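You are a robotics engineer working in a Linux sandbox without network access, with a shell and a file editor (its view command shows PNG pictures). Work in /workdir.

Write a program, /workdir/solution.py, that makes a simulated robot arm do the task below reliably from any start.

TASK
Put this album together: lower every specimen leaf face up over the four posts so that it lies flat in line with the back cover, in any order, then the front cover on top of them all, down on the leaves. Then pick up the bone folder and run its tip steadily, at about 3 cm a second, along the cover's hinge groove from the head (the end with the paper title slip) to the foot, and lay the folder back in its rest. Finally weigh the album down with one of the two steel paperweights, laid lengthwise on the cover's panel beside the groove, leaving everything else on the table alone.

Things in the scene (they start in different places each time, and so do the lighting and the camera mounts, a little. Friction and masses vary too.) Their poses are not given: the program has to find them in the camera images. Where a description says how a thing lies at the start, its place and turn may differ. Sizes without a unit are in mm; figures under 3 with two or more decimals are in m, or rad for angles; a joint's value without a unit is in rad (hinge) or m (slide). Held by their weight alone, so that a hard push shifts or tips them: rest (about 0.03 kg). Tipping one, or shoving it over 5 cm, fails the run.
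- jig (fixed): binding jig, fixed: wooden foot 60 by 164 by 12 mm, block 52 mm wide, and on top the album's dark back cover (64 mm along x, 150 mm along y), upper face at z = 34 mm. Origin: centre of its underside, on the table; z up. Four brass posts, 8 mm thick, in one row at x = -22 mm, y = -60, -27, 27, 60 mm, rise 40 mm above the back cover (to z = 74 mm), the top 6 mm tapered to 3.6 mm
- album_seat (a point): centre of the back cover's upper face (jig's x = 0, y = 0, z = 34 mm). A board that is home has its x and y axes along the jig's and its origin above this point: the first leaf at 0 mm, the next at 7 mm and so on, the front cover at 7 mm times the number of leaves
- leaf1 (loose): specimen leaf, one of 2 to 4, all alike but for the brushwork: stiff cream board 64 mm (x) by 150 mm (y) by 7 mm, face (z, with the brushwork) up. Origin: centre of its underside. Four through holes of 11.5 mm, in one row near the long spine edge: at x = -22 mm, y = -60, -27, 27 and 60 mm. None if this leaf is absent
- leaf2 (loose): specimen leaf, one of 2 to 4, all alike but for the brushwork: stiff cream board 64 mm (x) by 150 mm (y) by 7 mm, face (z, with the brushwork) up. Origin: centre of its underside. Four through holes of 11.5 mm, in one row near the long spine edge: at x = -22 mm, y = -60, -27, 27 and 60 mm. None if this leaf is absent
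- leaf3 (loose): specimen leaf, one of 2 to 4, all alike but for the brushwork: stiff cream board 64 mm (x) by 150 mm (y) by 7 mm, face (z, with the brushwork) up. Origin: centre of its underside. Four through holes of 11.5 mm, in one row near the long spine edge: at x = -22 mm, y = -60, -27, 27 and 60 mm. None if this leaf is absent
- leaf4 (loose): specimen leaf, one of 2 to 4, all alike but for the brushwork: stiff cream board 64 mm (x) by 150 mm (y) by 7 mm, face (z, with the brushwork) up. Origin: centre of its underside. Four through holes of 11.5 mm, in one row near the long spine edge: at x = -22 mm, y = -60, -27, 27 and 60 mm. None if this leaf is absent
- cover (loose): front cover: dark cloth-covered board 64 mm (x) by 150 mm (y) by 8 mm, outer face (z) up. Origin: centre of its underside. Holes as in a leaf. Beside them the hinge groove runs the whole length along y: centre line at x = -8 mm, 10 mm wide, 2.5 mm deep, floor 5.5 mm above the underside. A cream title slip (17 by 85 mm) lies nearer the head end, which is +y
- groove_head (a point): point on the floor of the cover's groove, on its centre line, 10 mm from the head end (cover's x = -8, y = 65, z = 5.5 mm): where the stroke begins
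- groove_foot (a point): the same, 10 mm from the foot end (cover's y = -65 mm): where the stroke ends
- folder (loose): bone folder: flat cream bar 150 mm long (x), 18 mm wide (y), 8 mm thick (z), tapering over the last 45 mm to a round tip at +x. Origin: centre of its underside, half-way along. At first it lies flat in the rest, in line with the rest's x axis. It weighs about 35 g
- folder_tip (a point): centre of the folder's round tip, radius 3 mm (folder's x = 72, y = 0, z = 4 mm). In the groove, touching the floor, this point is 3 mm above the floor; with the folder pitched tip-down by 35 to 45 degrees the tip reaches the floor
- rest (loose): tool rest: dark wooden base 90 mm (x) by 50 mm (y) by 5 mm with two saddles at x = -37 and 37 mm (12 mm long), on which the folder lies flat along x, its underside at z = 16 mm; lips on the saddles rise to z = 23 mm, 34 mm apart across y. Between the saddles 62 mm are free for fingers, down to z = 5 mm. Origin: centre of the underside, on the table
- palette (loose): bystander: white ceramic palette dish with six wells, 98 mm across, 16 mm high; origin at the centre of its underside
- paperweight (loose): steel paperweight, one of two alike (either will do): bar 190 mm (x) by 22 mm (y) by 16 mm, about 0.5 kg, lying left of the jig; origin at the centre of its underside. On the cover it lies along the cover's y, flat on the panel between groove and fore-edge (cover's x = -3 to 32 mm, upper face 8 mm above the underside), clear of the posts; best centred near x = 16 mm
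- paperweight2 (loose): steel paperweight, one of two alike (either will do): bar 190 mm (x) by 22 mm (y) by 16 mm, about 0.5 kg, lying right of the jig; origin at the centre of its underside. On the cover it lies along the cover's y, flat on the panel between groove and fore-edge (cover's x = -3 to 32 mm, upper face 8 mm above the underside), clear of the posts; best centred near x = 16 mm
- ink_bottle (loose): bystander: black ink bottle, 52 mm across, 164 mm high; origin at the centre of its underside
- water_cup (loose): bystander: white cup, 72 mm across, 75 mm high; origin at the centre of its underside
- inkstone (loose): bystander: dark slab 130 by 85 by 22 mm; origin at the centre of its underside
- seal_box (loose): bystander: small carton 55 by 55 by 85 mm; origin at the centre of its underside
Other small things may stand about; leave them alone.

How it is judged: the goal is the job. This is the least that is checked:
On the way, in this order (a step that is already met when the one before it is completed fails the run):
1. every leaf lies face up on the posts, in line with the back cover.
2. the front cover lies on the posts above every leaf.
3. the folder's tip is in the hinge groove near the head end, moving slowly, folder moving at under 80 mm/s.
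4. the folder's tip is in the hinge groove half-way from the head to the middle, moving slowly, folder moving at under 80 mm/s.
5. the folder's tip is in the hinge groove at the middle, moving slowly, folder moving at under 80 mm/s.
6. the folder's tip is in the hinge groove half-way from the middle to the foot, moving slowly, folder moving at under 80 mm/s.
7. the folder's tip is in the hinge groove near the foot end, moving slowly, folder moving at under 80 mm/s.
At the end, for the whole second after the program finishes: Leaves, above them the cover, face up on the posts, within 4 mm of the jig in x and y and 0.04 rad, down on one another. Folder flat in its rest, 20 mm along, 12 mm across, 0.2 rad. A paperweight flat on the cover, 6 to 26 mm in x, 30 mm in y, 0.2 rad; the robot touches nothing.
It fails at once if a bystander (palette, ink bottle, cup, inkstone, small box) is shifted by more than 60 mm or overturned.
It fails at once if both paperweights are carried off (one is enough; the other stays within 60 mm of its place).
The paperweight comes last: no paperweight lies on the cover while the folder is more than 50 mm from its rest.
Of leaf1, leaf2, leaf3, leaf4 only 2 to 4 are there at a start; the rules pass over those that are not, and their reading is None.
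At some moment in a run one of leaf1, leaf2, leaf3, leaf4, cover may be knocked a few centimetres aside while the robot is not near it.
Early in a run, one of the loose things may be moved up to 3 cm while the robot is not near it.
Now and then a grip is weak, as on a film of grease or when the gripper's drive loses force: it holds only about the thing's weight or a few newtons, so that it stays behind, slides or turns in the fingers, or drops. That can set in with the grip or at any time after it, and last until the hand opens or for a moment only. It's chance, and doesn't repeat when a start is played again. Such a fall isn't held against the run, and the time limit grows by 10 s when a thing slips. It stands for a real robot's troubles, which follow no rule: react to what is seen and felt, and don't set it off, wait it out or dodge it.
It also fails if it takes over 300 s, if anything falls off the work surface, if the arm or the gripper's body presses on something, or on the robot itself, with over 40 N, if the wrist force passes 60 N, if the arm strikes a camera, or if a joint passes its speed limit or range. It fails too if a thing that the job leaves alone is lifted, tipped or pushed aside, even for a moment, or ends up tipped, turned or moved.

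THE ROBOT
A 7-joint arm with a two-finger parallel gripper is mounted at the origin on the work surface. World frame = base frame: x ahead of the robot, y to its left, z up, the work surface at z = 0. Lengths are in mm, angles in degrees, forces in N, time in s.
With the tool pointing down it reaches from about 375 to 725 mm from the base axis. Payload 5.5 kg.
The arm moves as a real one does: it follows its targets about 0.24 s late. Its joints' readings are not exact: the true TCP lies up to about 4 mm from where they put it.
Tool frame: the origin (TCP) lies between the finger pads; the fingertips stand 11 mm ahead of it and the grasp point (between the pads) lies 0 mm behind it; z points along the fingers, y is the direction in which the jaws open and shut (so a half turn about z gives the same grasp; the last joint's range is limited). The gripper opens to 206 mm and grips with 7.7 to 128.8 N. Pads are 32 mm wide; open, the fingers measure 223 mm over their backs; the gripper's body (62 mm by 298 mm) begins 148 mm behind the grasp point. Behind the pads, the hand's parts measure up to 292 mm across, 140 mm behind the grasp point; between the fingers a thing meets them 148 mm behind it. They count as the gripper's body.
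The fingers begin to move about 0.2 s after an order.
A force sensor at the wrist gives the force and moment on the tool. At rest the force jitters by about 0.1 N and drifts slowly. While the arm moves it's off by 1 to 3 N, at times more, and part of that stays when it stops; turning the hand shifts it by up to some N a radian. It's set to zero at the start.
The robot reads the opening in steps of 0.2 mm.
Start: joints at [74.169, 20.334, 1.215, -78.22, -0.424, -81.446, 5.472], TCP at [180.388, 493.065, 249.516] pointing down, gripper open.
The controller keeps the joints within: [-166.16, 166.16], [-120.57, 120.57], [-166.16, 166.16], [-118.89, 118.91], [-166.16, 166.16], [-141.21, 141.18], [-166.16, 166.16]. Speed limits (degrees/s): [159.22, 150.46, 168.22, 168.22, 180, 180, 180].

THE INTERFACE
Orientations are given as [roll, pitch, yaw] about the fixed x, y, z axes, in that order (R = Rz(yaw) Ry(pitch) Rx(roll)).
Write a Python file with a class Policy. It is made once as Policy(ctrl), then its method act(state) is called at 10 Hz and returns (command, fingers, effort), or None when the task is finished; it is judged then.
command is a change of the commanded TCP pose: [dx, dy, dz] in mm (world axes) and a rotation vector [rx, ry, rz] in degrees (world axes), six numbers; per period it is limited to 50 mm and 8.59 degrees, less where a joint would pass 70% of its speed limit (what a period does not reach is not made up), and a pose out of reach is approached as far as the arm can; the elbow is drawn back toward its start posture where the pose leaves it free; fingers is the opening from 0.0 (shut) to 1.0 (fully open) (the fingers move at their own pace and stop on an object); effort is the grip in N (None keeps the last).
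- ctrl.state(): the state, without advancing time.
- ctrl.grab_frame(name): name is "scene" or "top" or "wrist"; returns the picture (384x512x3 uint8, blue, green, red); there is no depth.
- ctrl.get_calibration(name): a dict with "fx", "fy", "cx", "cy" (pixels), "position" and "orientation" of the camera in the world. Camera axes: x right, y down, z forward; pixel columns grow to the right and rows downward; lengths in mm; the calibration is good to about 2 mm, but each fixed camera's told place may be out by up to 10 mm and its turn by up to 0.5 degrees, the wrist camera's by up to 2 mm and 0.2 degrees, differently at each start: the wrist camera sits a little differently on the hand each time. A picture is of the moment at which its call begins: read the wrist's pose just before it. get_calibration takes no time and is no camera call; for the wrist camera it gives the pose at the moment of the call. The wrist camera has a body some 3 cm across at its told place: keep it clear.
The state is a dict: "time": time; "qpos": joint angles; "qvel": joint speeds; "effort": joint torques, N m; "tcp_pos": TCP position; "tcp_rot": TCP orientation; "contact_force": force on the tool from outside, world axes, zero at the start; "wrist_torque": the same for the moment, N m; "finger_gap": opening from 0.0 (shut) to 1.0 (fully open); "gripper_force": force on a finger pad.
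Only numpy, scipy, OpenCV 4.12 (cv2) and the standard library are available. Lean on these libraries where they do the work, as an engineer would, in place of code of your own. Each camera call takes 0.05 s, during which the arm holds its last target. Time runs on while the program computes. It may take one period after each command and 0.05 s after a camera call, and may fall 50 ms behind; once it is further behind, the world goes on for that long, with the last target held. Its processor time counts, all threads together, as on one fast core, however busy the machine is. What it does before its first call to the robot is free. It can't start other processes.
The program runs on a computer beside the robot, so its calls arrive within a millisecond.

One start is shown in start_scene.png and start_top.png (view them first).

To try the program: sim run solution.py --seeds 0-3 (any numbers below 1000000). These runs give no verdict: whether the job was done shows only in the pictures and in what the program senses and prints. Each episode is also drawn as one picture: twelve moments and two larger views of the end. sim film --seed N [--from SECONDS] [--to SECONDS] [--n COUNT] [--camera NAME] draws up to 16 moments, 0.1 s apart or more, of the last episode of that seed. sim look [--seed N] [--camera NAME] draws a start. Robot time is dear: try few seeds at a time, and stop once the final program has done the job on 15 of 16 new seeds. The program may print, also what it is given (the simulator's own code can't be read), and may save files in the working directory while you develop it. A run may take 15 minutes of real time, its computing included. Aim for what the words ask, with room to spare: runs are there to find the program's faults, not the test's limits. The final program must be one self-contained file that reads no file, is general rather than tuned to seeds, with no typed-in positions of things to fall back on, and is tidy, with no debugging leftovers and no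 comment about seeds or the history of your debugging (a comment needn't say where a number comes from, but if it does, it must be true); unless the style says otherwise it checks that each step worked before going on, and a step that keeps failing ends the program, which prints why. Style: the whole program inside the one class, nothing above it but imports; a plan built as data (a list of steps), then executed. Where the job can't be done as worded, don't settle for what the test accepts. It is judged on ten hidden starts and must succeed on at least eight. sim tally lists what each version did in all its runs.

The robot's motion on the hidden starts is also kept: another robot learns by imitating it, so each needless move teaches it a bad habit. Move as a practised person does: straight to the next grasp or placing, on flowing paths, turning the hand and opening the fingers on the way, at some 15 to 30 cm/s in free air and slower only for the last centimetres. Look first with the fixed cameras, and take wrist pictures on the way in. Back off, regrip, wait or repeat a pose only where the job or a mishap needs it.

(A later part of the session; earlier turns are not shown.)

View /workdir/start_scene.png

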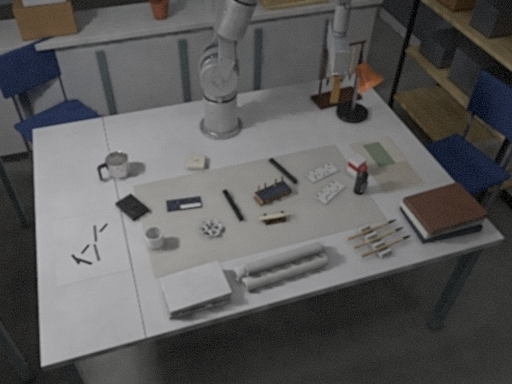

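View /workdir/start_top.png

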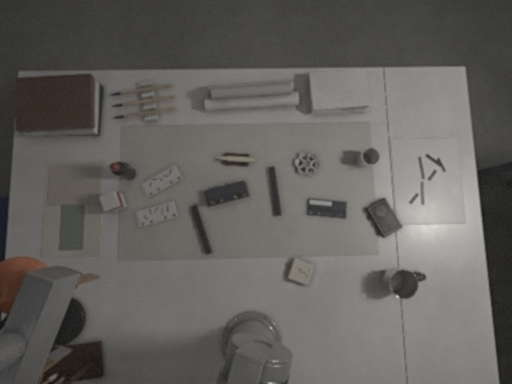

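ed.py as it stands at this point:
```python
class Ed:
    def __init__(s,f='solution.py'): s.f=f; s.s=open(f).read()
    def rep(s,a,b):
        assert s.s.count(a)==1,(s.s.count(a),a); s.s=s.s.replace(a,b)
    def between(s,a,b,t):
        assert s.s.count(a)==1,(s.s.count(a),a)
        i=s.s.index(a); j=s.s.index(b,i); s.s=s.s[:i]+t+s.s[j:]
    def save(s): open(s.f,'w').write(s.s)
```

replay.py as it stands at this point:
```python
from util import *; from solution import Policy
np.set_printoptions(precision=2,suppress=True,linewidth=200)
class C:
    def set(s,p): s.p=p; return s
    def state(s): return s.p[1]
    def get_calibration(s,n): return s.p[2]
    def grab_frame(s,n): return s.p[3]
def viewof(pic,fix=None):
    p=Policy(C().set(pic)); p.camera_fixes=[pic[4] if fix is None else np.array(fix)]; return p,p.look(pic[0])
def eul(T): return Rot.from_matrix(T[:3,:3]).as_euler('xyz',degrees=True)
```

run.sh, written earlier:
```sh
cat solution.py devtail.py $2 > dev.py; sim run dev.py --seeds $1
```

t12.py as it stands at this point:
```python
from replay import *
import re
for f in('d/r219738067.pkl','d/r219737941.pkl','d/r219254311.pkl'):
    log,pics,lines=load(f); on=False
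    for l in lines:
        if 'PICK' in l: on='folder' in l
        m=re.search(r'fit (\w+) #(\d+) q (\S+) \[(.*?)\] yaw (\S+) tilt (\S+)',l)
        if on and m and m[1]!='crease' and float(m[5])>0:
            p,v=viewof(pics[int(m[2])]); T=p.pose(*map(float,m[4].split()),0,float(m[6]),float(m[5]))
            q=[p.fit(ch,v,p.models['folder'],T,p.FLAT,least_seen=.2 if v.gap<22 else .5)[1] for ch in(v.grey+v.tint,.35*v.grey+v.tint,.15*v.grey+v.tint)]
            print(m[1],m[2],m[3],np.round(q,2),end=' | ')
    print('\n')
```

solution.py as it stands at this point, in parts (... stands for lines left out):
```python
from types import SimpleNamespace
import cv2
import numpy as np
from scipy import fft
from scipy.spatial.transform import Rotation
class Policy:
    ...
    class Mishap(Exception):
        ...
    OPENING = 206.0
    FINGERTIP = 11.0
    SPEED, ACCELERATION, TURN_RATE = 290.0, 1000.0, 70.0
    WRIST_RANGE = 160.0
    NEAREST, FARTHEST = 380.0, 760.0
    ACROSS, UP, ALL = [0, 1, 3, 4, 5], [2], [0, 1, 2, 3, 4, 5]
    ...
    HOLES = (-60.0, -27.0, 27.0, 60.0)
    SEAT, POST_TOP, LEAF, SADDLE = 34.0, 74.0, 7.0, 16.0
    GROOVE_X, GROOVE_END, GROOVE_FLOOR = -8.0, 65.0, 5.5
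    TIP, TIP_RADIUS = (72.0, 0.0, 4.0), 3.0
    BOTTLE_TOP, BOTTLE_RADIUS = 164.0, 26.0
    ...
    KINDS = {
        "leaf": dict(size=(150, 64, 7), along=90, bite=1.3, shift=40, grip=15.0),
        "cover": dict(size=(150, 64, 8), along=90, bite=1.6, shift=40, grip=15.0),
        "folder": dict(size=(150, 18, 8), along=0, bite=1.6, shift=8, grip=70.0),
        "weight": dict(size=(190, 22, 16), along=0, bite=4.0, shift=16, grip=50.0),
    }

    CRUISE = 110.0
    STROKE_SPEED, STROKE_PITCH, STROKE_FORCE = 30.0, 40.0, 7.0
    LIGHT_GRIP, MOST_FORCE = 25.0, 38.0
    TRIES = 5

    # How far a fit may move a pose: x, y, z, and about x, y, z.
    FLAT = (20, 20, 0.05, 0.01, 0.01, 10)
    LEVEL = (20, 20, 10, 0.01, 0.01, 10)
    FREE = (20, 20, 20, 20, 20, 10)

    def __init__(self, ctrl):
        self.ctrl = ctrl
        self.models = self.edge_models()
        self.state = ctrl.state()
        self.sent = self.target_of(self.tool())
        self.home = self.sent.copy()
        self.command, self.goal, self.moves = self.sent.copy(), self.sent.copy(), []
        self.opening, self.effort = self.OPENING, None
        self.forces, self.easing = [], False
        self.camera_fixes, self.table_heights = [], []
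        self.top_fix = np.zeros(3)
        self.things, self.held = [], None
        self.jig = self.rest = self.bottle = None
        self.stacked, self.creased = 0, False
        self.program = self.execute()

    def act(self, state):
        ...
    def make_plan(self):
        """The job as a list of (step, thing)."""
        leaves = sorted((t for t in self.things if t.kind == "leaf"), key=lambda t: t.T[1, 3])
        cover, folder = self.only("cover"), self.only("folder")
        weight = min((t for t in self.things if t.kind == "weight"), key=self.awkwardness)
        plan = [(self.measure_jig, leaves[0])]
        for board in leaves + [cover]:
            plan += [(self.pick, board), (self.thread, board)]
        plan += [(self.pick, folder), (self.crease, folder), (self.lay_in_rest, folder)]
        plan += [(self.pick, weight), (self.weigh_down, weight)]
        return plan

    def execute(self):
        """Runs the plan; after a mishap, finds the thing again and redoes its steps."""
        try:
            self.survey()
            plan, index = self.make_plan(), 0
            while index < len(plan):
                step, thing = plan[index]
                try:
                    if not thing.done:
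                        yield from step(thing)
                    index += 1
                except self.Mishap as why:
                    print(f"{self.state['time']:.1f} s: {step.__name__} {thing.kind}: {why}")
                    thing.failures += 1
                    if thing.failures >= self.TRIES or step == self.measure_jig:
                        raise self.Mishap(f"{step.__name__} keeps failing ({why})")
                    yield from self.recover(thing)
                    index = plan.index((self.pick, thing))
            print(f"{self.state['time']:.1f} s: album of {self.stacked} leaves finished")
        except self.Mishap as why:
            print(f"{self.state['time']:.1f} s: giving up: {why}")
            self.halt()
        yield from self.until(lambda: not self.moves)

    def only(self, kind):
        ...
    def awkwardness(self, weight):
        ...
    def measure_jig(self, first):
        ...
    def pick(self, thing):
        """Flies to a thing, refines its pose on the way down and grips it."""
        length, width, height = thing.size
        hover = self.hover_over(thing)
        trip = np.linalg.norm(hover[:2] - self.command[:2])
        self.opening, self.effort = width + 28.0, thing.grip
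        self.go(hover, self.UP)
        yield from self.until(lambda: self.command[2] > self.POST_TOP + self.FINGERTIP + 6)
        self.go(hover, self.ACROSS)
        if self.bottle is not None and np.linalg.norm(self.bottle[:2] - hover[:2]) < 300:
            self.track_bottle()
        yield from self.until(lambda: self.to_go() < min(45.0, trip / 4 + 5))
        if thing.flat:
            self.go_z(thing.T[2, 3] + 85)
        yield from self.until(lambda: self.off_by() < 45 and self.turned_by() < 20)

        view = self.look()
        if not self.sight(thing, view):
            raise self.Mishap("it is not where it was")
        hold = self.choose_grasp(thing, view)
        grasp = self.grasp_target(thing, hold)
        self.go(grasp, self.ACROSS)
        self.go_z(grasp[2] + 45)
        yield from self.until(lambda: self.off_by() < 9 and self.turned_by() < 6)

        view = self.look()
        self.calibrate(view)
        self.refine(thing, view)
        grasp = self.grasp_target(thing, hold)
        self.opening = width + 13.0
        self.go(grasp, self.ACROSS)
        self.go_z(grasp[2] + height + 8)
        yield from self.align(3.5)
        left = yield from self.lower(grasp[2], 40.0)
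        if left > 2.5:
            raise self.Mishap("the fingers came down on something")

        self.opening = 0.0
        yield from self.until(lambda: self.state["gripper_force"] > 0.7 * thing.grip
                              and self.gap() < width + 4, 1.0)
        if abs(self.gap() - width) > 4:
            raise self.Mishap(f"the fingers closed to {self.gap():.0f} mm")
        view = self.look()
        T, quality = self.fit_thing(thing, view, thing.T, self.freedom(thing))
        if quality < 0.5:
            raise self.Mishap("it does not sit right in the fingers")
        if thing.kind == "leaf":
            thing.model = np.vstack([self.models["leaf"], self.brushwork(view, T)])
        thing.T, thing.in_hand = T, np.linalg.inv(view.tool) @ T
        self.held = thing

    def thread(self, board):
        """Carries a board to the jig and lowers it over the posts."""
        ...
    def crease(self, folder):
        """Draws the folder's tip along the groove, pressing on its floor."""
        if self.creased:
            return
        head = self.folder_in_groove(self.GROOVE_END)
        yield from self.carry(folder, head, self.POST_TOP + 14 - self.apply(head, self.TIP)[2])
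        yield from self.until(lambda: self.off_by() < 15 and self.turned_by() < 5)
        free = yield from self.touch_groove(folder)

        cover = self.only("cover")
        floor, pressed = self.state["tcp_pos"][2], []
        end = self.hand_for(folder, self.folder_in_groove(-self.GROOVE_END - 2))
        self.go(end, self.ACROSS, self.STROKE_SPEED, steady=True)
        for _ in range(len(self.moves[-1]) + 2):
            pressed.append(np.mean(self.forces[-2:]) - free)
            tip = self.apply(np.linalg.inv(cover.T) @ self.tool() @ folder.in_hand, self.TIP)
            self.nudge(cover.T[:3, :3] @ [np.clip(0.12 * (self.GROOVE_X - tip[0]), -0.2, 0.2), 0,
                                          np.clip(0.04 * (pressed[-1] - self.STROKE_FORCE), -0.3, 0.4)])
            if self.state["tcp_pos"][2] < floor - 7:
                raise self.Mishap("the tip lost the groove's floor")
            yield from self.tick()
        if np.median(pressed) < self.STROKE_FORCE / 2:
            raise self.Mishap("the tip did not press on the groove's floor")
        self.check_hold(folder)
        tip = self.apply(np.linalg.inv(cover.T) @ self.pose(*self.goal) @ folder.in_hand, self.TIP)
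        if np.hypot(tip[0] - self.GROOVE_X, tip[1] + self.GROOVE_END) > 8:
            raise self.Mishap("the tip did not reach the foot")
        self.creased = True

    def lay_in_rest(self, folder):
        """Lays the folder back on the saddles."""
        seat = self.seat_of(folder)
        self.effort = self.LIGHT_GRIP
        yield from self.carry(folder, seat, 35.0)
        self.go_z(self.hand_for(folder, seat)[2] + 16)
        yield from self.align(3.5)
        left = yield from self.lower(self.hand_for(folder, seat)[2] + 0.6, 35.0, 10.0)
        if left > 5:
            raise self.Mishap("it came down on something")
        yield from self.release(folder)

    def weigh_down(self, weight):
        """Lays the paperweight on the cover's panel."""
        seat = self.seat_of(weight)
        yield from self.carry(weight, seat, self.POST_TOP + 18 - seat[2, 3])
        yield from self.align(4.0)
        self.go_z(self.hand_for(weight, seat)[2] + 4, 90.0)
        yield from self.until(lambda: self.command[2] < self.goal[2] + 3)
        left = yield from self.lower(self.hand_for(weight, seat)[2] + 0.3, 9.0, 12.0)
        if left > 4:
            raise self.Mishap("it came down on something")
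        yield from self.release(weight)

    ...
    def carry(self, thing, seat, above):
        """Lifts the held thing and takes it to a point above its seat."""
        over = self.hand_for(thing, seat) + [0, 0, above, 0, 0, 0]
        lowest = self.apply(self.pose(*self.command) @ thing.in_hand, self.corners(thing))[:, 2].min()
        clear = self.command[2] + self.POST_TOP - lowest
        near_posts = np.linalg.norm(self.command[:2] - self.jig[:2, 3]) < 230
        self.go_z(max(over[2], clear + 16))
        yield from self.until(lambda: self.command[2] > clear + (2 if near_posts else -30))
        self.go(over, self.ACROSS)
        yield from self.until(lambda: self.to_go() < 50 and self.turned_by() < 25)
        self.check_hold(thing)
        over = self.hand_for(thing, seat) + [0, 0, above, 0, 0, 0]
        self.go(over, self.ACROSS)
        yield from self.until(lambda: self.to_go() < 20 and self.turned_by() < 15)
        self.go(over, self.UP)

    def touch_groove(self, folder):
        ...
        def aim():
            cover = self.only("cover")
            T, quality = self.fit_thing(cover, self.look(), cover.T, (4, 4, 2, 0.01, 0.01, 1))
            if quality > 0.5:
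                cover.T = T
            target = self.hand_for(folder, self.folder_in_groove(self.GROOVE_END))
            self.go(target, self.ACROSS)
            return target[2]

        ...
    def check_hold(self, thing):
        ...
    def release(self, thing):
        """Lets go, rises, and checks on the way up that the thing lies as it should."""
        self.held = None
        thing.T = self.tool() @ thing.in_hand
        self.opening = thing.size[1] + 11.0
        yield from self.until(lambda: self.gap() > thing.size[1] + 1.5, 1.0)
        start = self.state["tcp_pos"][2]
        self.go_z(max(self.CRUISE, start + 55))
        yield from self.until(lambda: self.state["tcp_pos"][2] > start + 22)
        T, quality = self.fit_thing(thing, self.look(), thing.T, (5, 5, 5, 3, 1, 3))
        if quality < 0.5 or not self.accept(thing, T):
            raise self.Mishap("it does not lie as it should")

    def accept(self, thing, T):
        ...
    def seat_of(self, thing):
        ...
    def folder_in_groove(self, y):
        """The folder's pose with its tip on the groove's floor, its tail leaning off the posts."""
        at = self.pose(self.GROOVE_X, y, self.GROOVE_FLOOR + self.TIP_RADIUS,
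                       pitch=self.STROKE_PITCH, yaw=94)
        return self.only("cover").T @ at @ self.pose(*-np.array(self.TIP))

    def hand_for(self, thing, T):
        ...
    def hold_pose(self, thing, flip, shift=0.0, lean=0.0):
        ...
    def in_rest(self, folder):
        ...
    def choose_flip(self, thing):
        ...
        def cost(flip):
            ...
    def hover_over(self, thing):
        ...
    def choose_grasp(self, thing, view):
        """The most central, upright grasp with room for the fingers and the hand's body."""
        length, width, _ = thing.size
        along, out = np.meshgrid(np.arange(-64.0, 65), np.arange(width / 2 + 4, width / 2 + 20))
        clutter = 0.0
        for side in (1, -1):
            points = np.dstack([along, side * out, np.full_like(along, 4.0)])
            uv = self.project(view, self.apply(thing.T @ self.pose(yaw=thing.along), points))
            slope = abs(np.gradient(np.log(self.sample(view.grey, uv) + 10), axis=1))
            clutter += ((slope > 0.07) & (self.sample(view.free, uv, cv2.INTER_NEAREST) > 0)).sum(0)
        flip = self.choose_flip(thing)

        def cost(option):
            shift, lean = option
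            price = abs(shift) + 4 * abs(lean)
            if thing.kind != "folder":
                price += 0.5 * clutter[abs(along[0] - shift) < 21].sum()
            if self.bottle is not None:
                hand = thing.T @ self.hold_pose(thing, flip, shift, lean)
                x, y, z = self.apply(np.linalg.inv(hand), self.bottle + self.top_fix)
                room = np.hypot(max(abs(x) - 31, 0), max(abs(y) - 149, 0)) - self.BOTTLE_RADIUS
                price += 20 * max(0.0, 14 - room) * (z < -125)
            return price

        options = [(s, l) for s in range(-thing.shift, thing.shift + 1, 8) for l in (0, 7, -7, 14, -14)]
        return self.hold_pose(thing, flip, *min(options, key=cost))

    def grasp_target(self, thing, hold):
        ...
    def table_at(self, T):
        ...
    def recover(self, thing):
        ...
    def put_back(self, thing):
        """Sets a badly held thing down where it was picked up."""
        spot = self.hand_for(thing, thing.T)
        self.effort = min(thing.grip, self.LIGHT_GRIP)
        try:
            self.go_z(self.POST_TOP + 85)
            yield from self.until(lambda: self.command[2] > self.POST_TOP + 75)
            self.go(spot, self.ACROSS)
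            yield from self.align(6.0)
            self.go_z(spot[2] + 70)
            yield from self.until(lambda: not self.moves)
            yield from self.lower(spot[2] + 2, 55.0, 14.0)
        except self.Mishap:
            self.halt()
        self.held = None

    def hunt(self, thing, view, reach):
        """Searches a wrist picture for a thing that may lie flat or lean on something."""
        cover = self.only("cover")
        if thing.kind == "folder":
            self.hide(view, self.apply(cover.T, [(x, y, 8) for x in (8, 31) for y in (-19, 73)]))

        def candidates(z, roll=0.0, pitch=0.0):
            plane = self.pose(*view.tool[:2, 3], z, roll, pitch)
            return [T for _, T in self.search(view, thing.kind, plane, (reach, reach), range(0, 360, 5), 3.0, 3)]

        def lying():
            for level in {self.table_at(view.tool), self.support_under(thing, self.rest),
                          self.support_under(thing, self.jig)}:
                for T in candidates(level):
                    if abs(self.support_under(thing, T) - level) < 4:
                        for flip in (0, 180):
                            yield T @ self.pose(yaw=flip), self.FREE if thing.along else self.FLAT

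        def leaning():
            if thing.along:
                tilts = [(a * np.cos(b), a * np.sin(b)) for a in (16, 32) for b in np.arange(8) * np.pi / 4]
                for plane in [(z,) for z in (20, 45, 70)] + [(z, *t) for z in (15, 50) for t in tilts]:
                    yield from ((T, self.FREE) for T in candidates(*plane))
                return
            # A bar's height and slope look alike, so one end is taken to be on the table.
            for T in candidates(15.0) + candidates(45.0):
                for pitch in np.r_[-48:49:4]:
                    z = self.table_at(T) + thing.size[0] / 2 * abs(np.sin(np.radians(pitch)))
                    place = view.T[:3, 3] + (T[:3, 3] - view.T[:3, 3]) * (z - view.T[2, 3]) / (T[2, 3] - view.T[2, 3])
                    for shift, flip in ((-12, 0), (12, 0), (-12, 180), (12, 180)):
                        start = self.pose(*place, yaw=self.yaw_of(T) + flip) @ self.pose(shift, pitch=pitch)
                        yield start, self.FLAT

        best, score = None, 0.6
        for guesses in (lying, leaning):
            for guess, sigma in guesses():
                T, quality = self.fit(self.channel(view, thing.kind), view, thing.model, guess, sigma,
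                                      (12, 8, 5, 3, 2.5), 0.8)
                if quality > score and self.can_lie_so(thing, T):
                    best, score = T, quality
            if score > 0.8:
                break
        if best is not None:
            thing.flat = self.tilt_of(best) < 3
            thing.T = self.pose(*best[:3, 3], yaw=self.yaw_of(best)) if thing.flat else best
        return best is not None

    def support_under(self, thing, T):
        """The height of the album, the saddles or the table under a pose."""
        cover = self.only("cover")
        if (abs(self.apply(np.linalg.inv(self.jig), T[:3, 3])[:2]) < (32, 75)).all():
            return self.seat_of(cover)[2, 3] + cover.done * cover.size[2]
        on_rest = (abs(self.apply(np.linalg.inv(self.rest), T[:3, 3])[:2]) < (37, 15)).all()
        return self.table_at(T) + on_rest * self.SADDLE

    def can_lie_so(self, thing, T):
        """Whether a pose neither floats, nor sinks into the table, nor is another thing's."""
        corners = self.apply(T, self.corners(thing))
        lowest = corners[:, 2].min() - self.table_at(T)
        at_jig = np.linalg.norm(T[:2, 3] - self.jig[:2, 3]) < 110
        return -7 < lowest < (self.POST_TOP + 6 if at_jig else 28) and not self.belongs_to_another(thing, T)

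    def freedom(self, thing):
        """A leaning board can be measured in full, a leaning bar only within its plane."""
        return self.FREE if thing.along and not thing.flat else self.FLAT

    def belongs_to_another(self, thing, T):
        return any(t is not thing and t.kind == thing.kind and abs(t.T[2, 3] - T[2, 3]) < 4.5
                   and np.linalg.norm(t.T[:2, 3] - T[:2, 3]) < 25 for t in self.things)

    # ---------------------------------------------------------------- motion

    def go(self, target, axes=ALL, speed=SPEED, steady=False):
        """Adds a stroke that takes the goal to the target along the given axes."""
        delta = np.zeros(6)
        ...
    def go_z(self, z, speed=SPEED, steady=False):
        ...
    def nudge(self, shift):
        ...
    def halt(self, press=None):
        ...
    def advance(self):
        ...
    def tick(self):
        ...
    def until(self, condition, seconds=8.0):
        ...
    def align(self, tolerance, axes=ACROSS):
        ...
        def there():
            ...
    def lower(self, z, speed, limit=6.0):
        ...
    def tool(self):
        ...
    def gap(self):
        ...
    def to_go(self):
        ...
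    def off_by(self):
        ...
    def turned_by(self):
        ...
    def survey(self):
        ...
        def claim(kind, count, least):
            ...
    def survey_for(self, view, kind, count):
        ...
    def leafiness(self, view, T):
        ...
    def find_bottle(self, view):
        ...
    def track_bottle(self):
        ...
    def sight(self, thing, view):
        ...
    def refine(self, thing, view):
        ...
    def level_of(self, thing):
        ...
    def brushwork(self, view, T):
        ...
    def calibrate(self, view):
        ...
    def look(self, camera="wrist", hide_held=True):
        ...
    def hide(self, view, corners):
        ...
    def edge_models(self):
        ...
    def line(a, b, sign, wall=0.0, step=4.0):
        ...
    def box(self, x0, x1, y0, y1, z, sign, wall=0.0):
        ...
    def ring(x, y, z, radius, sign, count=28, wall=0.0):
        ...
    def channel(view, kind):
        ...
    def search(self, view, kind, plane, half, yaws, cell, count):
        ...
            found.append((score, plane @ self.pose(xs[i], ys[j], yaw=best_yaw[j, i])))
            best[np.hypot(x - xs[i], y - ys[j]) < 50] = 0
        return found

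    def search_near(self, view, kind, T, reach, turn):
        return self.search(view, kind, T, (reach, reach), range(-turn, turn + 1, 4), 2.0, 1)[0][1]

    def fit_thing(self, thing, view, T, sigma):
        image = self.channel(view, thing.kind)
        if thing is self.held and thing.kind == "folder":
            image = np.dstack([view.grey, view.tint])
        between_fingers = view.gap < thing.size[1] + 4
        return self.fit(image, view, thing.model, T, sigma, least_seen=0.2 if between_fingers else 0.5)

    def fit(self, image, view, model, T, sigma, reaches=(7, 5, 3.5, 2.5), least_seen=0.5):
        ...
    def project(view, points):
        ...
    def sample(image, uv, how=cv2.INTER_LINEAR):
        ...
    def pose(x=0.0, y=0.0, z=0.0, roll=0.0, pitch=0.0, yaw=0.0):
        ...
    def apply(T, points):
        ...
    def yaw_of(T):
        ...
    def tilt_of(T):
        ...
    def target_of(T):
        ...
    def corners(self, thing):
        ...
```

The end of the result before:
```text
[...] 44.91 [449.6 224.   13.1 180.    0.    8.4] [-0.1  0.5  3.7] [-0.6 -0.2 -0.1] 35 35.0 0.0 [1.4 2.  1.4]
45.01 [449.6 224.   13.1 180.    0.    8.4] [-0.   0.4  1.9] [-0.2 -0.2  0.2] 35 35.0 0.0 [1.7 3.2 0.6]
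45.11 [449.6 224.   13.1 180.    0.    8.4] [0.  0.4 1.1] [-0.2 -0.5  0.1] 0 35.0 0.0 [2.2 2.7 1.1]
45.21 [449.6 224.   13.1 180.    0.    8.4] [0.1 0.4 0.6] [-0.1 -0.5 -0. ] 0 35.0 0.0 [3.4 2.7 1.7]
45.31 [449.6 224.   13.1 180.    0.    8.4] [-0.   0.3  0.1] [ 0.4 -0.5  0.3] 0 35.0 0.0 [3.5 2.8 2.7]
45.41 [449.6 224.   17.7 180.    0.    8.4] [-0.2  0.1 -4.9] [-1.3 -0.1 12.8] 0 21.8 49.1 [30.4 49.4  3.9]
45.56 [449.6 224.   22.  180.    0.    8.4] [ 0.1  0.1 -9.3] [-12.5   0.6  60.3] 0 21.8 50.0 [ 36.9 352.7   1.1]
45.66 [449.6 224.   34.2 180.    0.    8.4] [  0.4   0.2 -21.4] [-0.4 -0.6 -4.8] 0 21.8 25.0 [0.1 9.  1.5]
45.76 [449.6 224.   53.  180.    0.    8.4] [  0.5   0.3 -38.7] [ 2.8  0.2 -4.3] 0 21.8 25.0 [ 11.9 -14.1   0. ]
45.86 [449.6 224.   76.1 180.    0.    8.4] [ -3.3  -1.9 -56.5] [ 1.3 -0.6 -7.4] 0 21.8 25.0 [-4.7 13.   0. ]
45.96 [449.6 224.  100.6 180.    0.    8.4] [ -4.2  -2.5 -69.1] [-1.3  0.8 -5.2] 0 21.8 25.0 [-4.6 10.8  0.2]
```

```bash
cd /workdir; python3 - <<'E'
from ed import Ed
e=Ed()
e.rep("    LIGHT_GRIP, MOST_FORCE = 25.0, 38.0\n","""    # The arm is stiff: while a thing stands on something, only a grip that can slip limits the force.
    CLOSING_GRIP, PLACING_GRIP, MOST_FORCE = 10.0, 15.0, 42.0
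""")
e.rep("self.opening, self.effort = width + 28.0, thing.grip","self.opening, self.effort = width + 28.0, self.CLOSING_GRIP")
e.rep('''        self.opening = 0.0
        yield from self.until(lambda: self.state["gripper_force"] > 0.7 * thing.grip''','''        self.opening = 0.0
        self.nudge([0, 0, 0.3])
        yield from self.until(lambda: self.state["gripper_force"] > 0.7 * self.CLOSING_GRIP''')
e.rep('''        thing.T, thing.in_hand = T, np.linalg.inv(view.tool) @ T
''','''        thing.T, thing.in_hand = T, np.linalg.inv(view.tool) @ T
        if not thing.along:
            # The pads centre and align a narrow bar better than the camera sees it.
            thing.in_hand[:3, :3], thing.in_hand[1, 3] = hold[:3, :3].T, 0.0
''')
e.rep('''        self.go_z(max(over[2], clear + 16))
''','''        start = self.state["tcp_pos"][2]
        self.go_z(max(over[2], clear + 16))
        yield from self.until(lambda: self.state["tcp_pos"][2] > start + 0.3 or self.effort == thing.grip)
        self.effort = thing.grip
''')
e.rep('''        self.effort = self.LIGHT_GRIP
        yield from self.carry(folder, seat, 35.0)
''','''        yield from self.carry(folder, seat, 35.0)
        self.effort = self.PLACING_GRIP
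''')
e.rep('''        yield from self.align(4.0)
        self.go_z(self.hand_for(weight, seat)[2] + 4, 90.0)''','''        yield from self.align(4.0)
        self.effort = self.PLACING_GRIP
        self.go_z(self.hand_for(weight, seat)[2] + 4, 90.0)''')
e.rep("self.effort = min(thing.grip, self.LIGHT_GRIP)","self.effort = self.PLACING_GRIP")
# release check
e.rep("        T, quality = self.fit_thing(thing, self.look(), thing.T, (5, 5, 5, 3, 1, 3))\n        if quality < 0.5 or",
"        sigma = (5, 5, 5, 3, 1, 3) if thing.along else self.FLAT\n        T, quality = self.fit_thing(thing, self.look(), thing.T, sigma)\n        if quality < 0.45 or")
e.rep('''        if thing is self.held and thing.kind == "folder":
            image''','''        on_album = thing.kind == "weight" and T[2, 3] > self.SEAT
        if on_album or (thing is self.held and thing.kind == "folder"):
            image''')
e.rep('''    def fit_thing(self, thing, view, T, sigma):
''','''    def fit_thing(self, thing, view, T, sigma, reaches=(7, 5, 3.5, 2.5), least_seen=0.5):
        """Fits a thing's model; a lifted bar may be lighter or darker than what is behind it."""
''')
e.rep('''        between_fingers = view.gap < thing.size[1] + 4
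        return self.fit(image, view, thing.model, T, sigma, least_seen=0.2 if between_fingers else 0.5)''',
'''        between_fingers = view.gap < thing.size[1] + 14
        return self.fit(image, view, thing.model, T, sigma, reaches, 0.2 if between_fingers else least_seen)''')
e.rep('''self.fit(self.channel(view, thing.kind), view, thing.model, guess, sigma,
                                      (12, 8, 5, 3, 2.5), 0.8)
                if quality > score and self.can_lie_so(thing, T):''','''self.fit_thing(thing, view, guess, sigma, (12, 8, 5, 3, 2.5), 0.8)
                if quality > max(score, least) and self.can_lie_so(thing, T):''')
e.rep('''        best, score = None, 0.6
        for guesses in (lying, leaning):''','''        best, score = None, 0.0
        for guesses, least in ((lying, 0.6), (leaning, 0.7)):''')
e.rep('''        def lying():
''','''        def lying():
            straight_down = self.pose(*thing.T[:2, 3], self.support_under(thing, thing.T), yaw=self.yaw_of(thing.T))
            yield straight_down, self.FREE if thing.along else self.FLAT
''')
e.between("    def can_lie_so(","    def freedom(",'''    def can_lie_so(self, thing, T):
        """Whether a pose neither floats, nor cuts the table or the album, nor is another thing's."""
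        outline = self.apply(T, self.models[thing.kind][:, :3] * [1, 1, 0])
        lowest = outline[:, 2].min() - self.table_at(T)
        at_jig = np.linalg.norm(T[:2, 3] - self.jig[:2, 3]) < 110
        in_album = self.inside(outline, self.jig, (28, 71), self.support_under(thing, self.jig) - 6)
        return (-7 < lowest < (self.POST_TOP + 6 if at_jig else 28)
                and not in_album and not self.belongs_to_another(thing, T))

    def inside(self, points, T, half, top):
        """Whether any point is within a footprint about a pose and below a height."""
        local = self.apply(np.linalg.inv(T), points)
        return ((abs(local[:, :2]) < half).all(1) & (points[:, 2] < top)).any()

''')
e.rep('''            if self.bottle is not None:
                hand = thing.T @ self.hold_pose(thing, flip, shift, lean)
''','''            hand = thing.T @ self.hold_pose(thing, flip, shift, lean)
            fingers = self.apply(hand, [(x, side * (width / 2 + y), self.FINGERTIP)
                                        for x in (-18, -6, 6, 18) for y in (4, 10, 16) for side in (1, -1)])
            price += 300 * sum(self.inside(fingers, *obstacle) for obstacle in obstacles)
            if self.bottle is not None:
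''')
e.rep('''        flip = self.choose_flip(thing)

        def cost(option):''','''        flip = self.choose_flip(thing)
        obstacles = [(self.jig, (32, 82), self.support_under(thing, self.jig) - 3),
                     (self.jig @ self.pose(-22), (5, 65), self.POST_TOP)]
        obstacles += [(t.T @ self.pose(yaw=t.along), np.divide(t.size[:2], 2), t.T[2, 3] + t.size[2] - 2)
                      for t in self.things if t is not thing and not t.done]

        def cost(option):''')
# the groove as seen with the hand tilted is kept apart from the cover's pose
e.rep("        self.jig = self.rest = self.bottle = None","        self.jig = self.rest = self.bottle = self.groove = None")
e.rep('''        head = self.folder_in_groove(self.GROOVE_END)
''','''        self.groove = self.only("cover").T
        head = self.folder_in_groove(self.GROOVE_END)
''')
e.rep('''        cover = self.only("cover")
        floor, pressed''','''        floor, pressed''')
e.rep("np.linalg.inv(cover.T) @ self.tool() @ folder.in_hand","np.linalg.inv(self.groove) @ self.tool() @ folder.in_hand")
e.rep("np.linalg.inv(cover.T) @ self.pose(*self.goal)","np.linalg.inv(self.groove) @ self.pose(*self.goal)")
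e.rep('''            self.nudge(cover.T[:3, :3] @ [np.clip(0.12 * (self.GROOVE_X - tip[0]), -0.2, 0.2), 0,
                                          np.clip(0.04 * (pressed[-1] - self.STROKE_FORCE), -0.3, 0.4)])''',
'''            aside = np.clip(0.12 * (self.GROOVE_X - tip[0]), -0.2, 0.2)
            up = np.clip(0.04 * (pressed[-1] - self.STROKE_FORCE), -0.3, 0.4)
            self.nudge(self.groove[:3, :3] @ [aside, 0, up])''')
e.rep('''            cover = self.only("cover")
            T, quality = self.fit_thing(cover, self.look(), cover.T, (4, 4, 2, 0.01, 0.01, 1))
            if quality > 0.5:
                cover.T = T''','''            # Tilting the hand changes the arm's errors, so the cover is measured anew.
            T, quality = self.fit_thing(self.only("cover"), self.look(), self.groove, (4, 4, 2, 0.01, 0.01, 1))
            if quality > 0.5:
                self.groove = T''')
e.rep('return self.only("cover").T @ at @','return self.groove @ at @')
e.save()
E
cat > t14.py <<'E'
from replay import *
# offline: does hunt now find the weight lying on the album?
from types import SimpleNamespace as NS
for f,i,jig,n,W in(('d/r34100.pkl',40,None,3,(449,0,64,0,0,90.6)),('d/r33341.pkl',41,None,2,(517,42,58,0,0,75.3))):
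    log,pics,lines=load(f); import re
    m=[re.search(r'\[(.*?)\] yaw (\S+)',l) for l in lines if 'measure_jig' in l][-1]
    p,v=viewof(pics[i]); p.jig=p.pose(*map(float,m[1].split()),yaw=float(m[2])); p.stacked=n; p.rest=p.pose(660,-50); p.table_heights=[p.jig[:3,3]]
    mk=lambda k,T,d:NS(kind=k,T=T,done=d,flat=True,failures=1,model=p.models[k],**p.KINDS[k])
    c=mk('cover',p.jig@p.pose(z=34+7*n),True); w=mk('weight',p.pose(*W),False); p.things=[c,w]
    print(v.gap,p.hunt(w,v,150),w.T[:3,3],eul(w.T),p.accept(w,w.T))
E
python3 t14.py; sh run.sh 20,21,24,25 2>&1 | grep -v drawn
```

```text
124.45566147859923 True [449.97   0.47  61.19] [ 0.    0.   90.73] True
124.45566147859923 True [517.19  41.92  54.01] [ 0.    0.   76.08] True
seed 20: ran (58.9 s, 0.5 s of it while the program computed)
  peaks (forces smoothed over 0.04 s; joint_speed as a share of its limit): {'wrist_N': 20.71, 'joint_speed': 0.41}
  printed:
    d/r34100.pkl
    57.5 s: album of 3 leaves finished
seed 21: ran (56.7 s, 0.55 s of it while the program computed)
  peaks (forces smoothed over 0.04 s; joint_speed as a share of its limit): {'wrist_N': 19.68, 'joint_speed': 0.47}
  printed:
    d/r33341.pkl
    15.4 s: thread leaf: it slipped out of the fingers
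    55.2 s: album of 2 leaves finished
seed 24: ran (50.79 s, 0.49 s of it while the program computed)
  peaks (forces smoothed over 0.04 s; joint_speed as a share of its limit): {'wrist_N': 19.02, 'joint_speed': 0.41}
  printed:
    d/r21755.pkl
    49.3 s: album of 2 leaves finished
seed 25: ran (59.35 s, 0.5 s of it while the program computed)
  peaks (forces smoothed over 0.04 s; joint_speed as a share of its limit): {'wrist_N': 21.58, 'joint_speed': 0.45}
  printed:
    d/r7997.pkl
    57.9 s: album of 3 leaves finished
4 run
```

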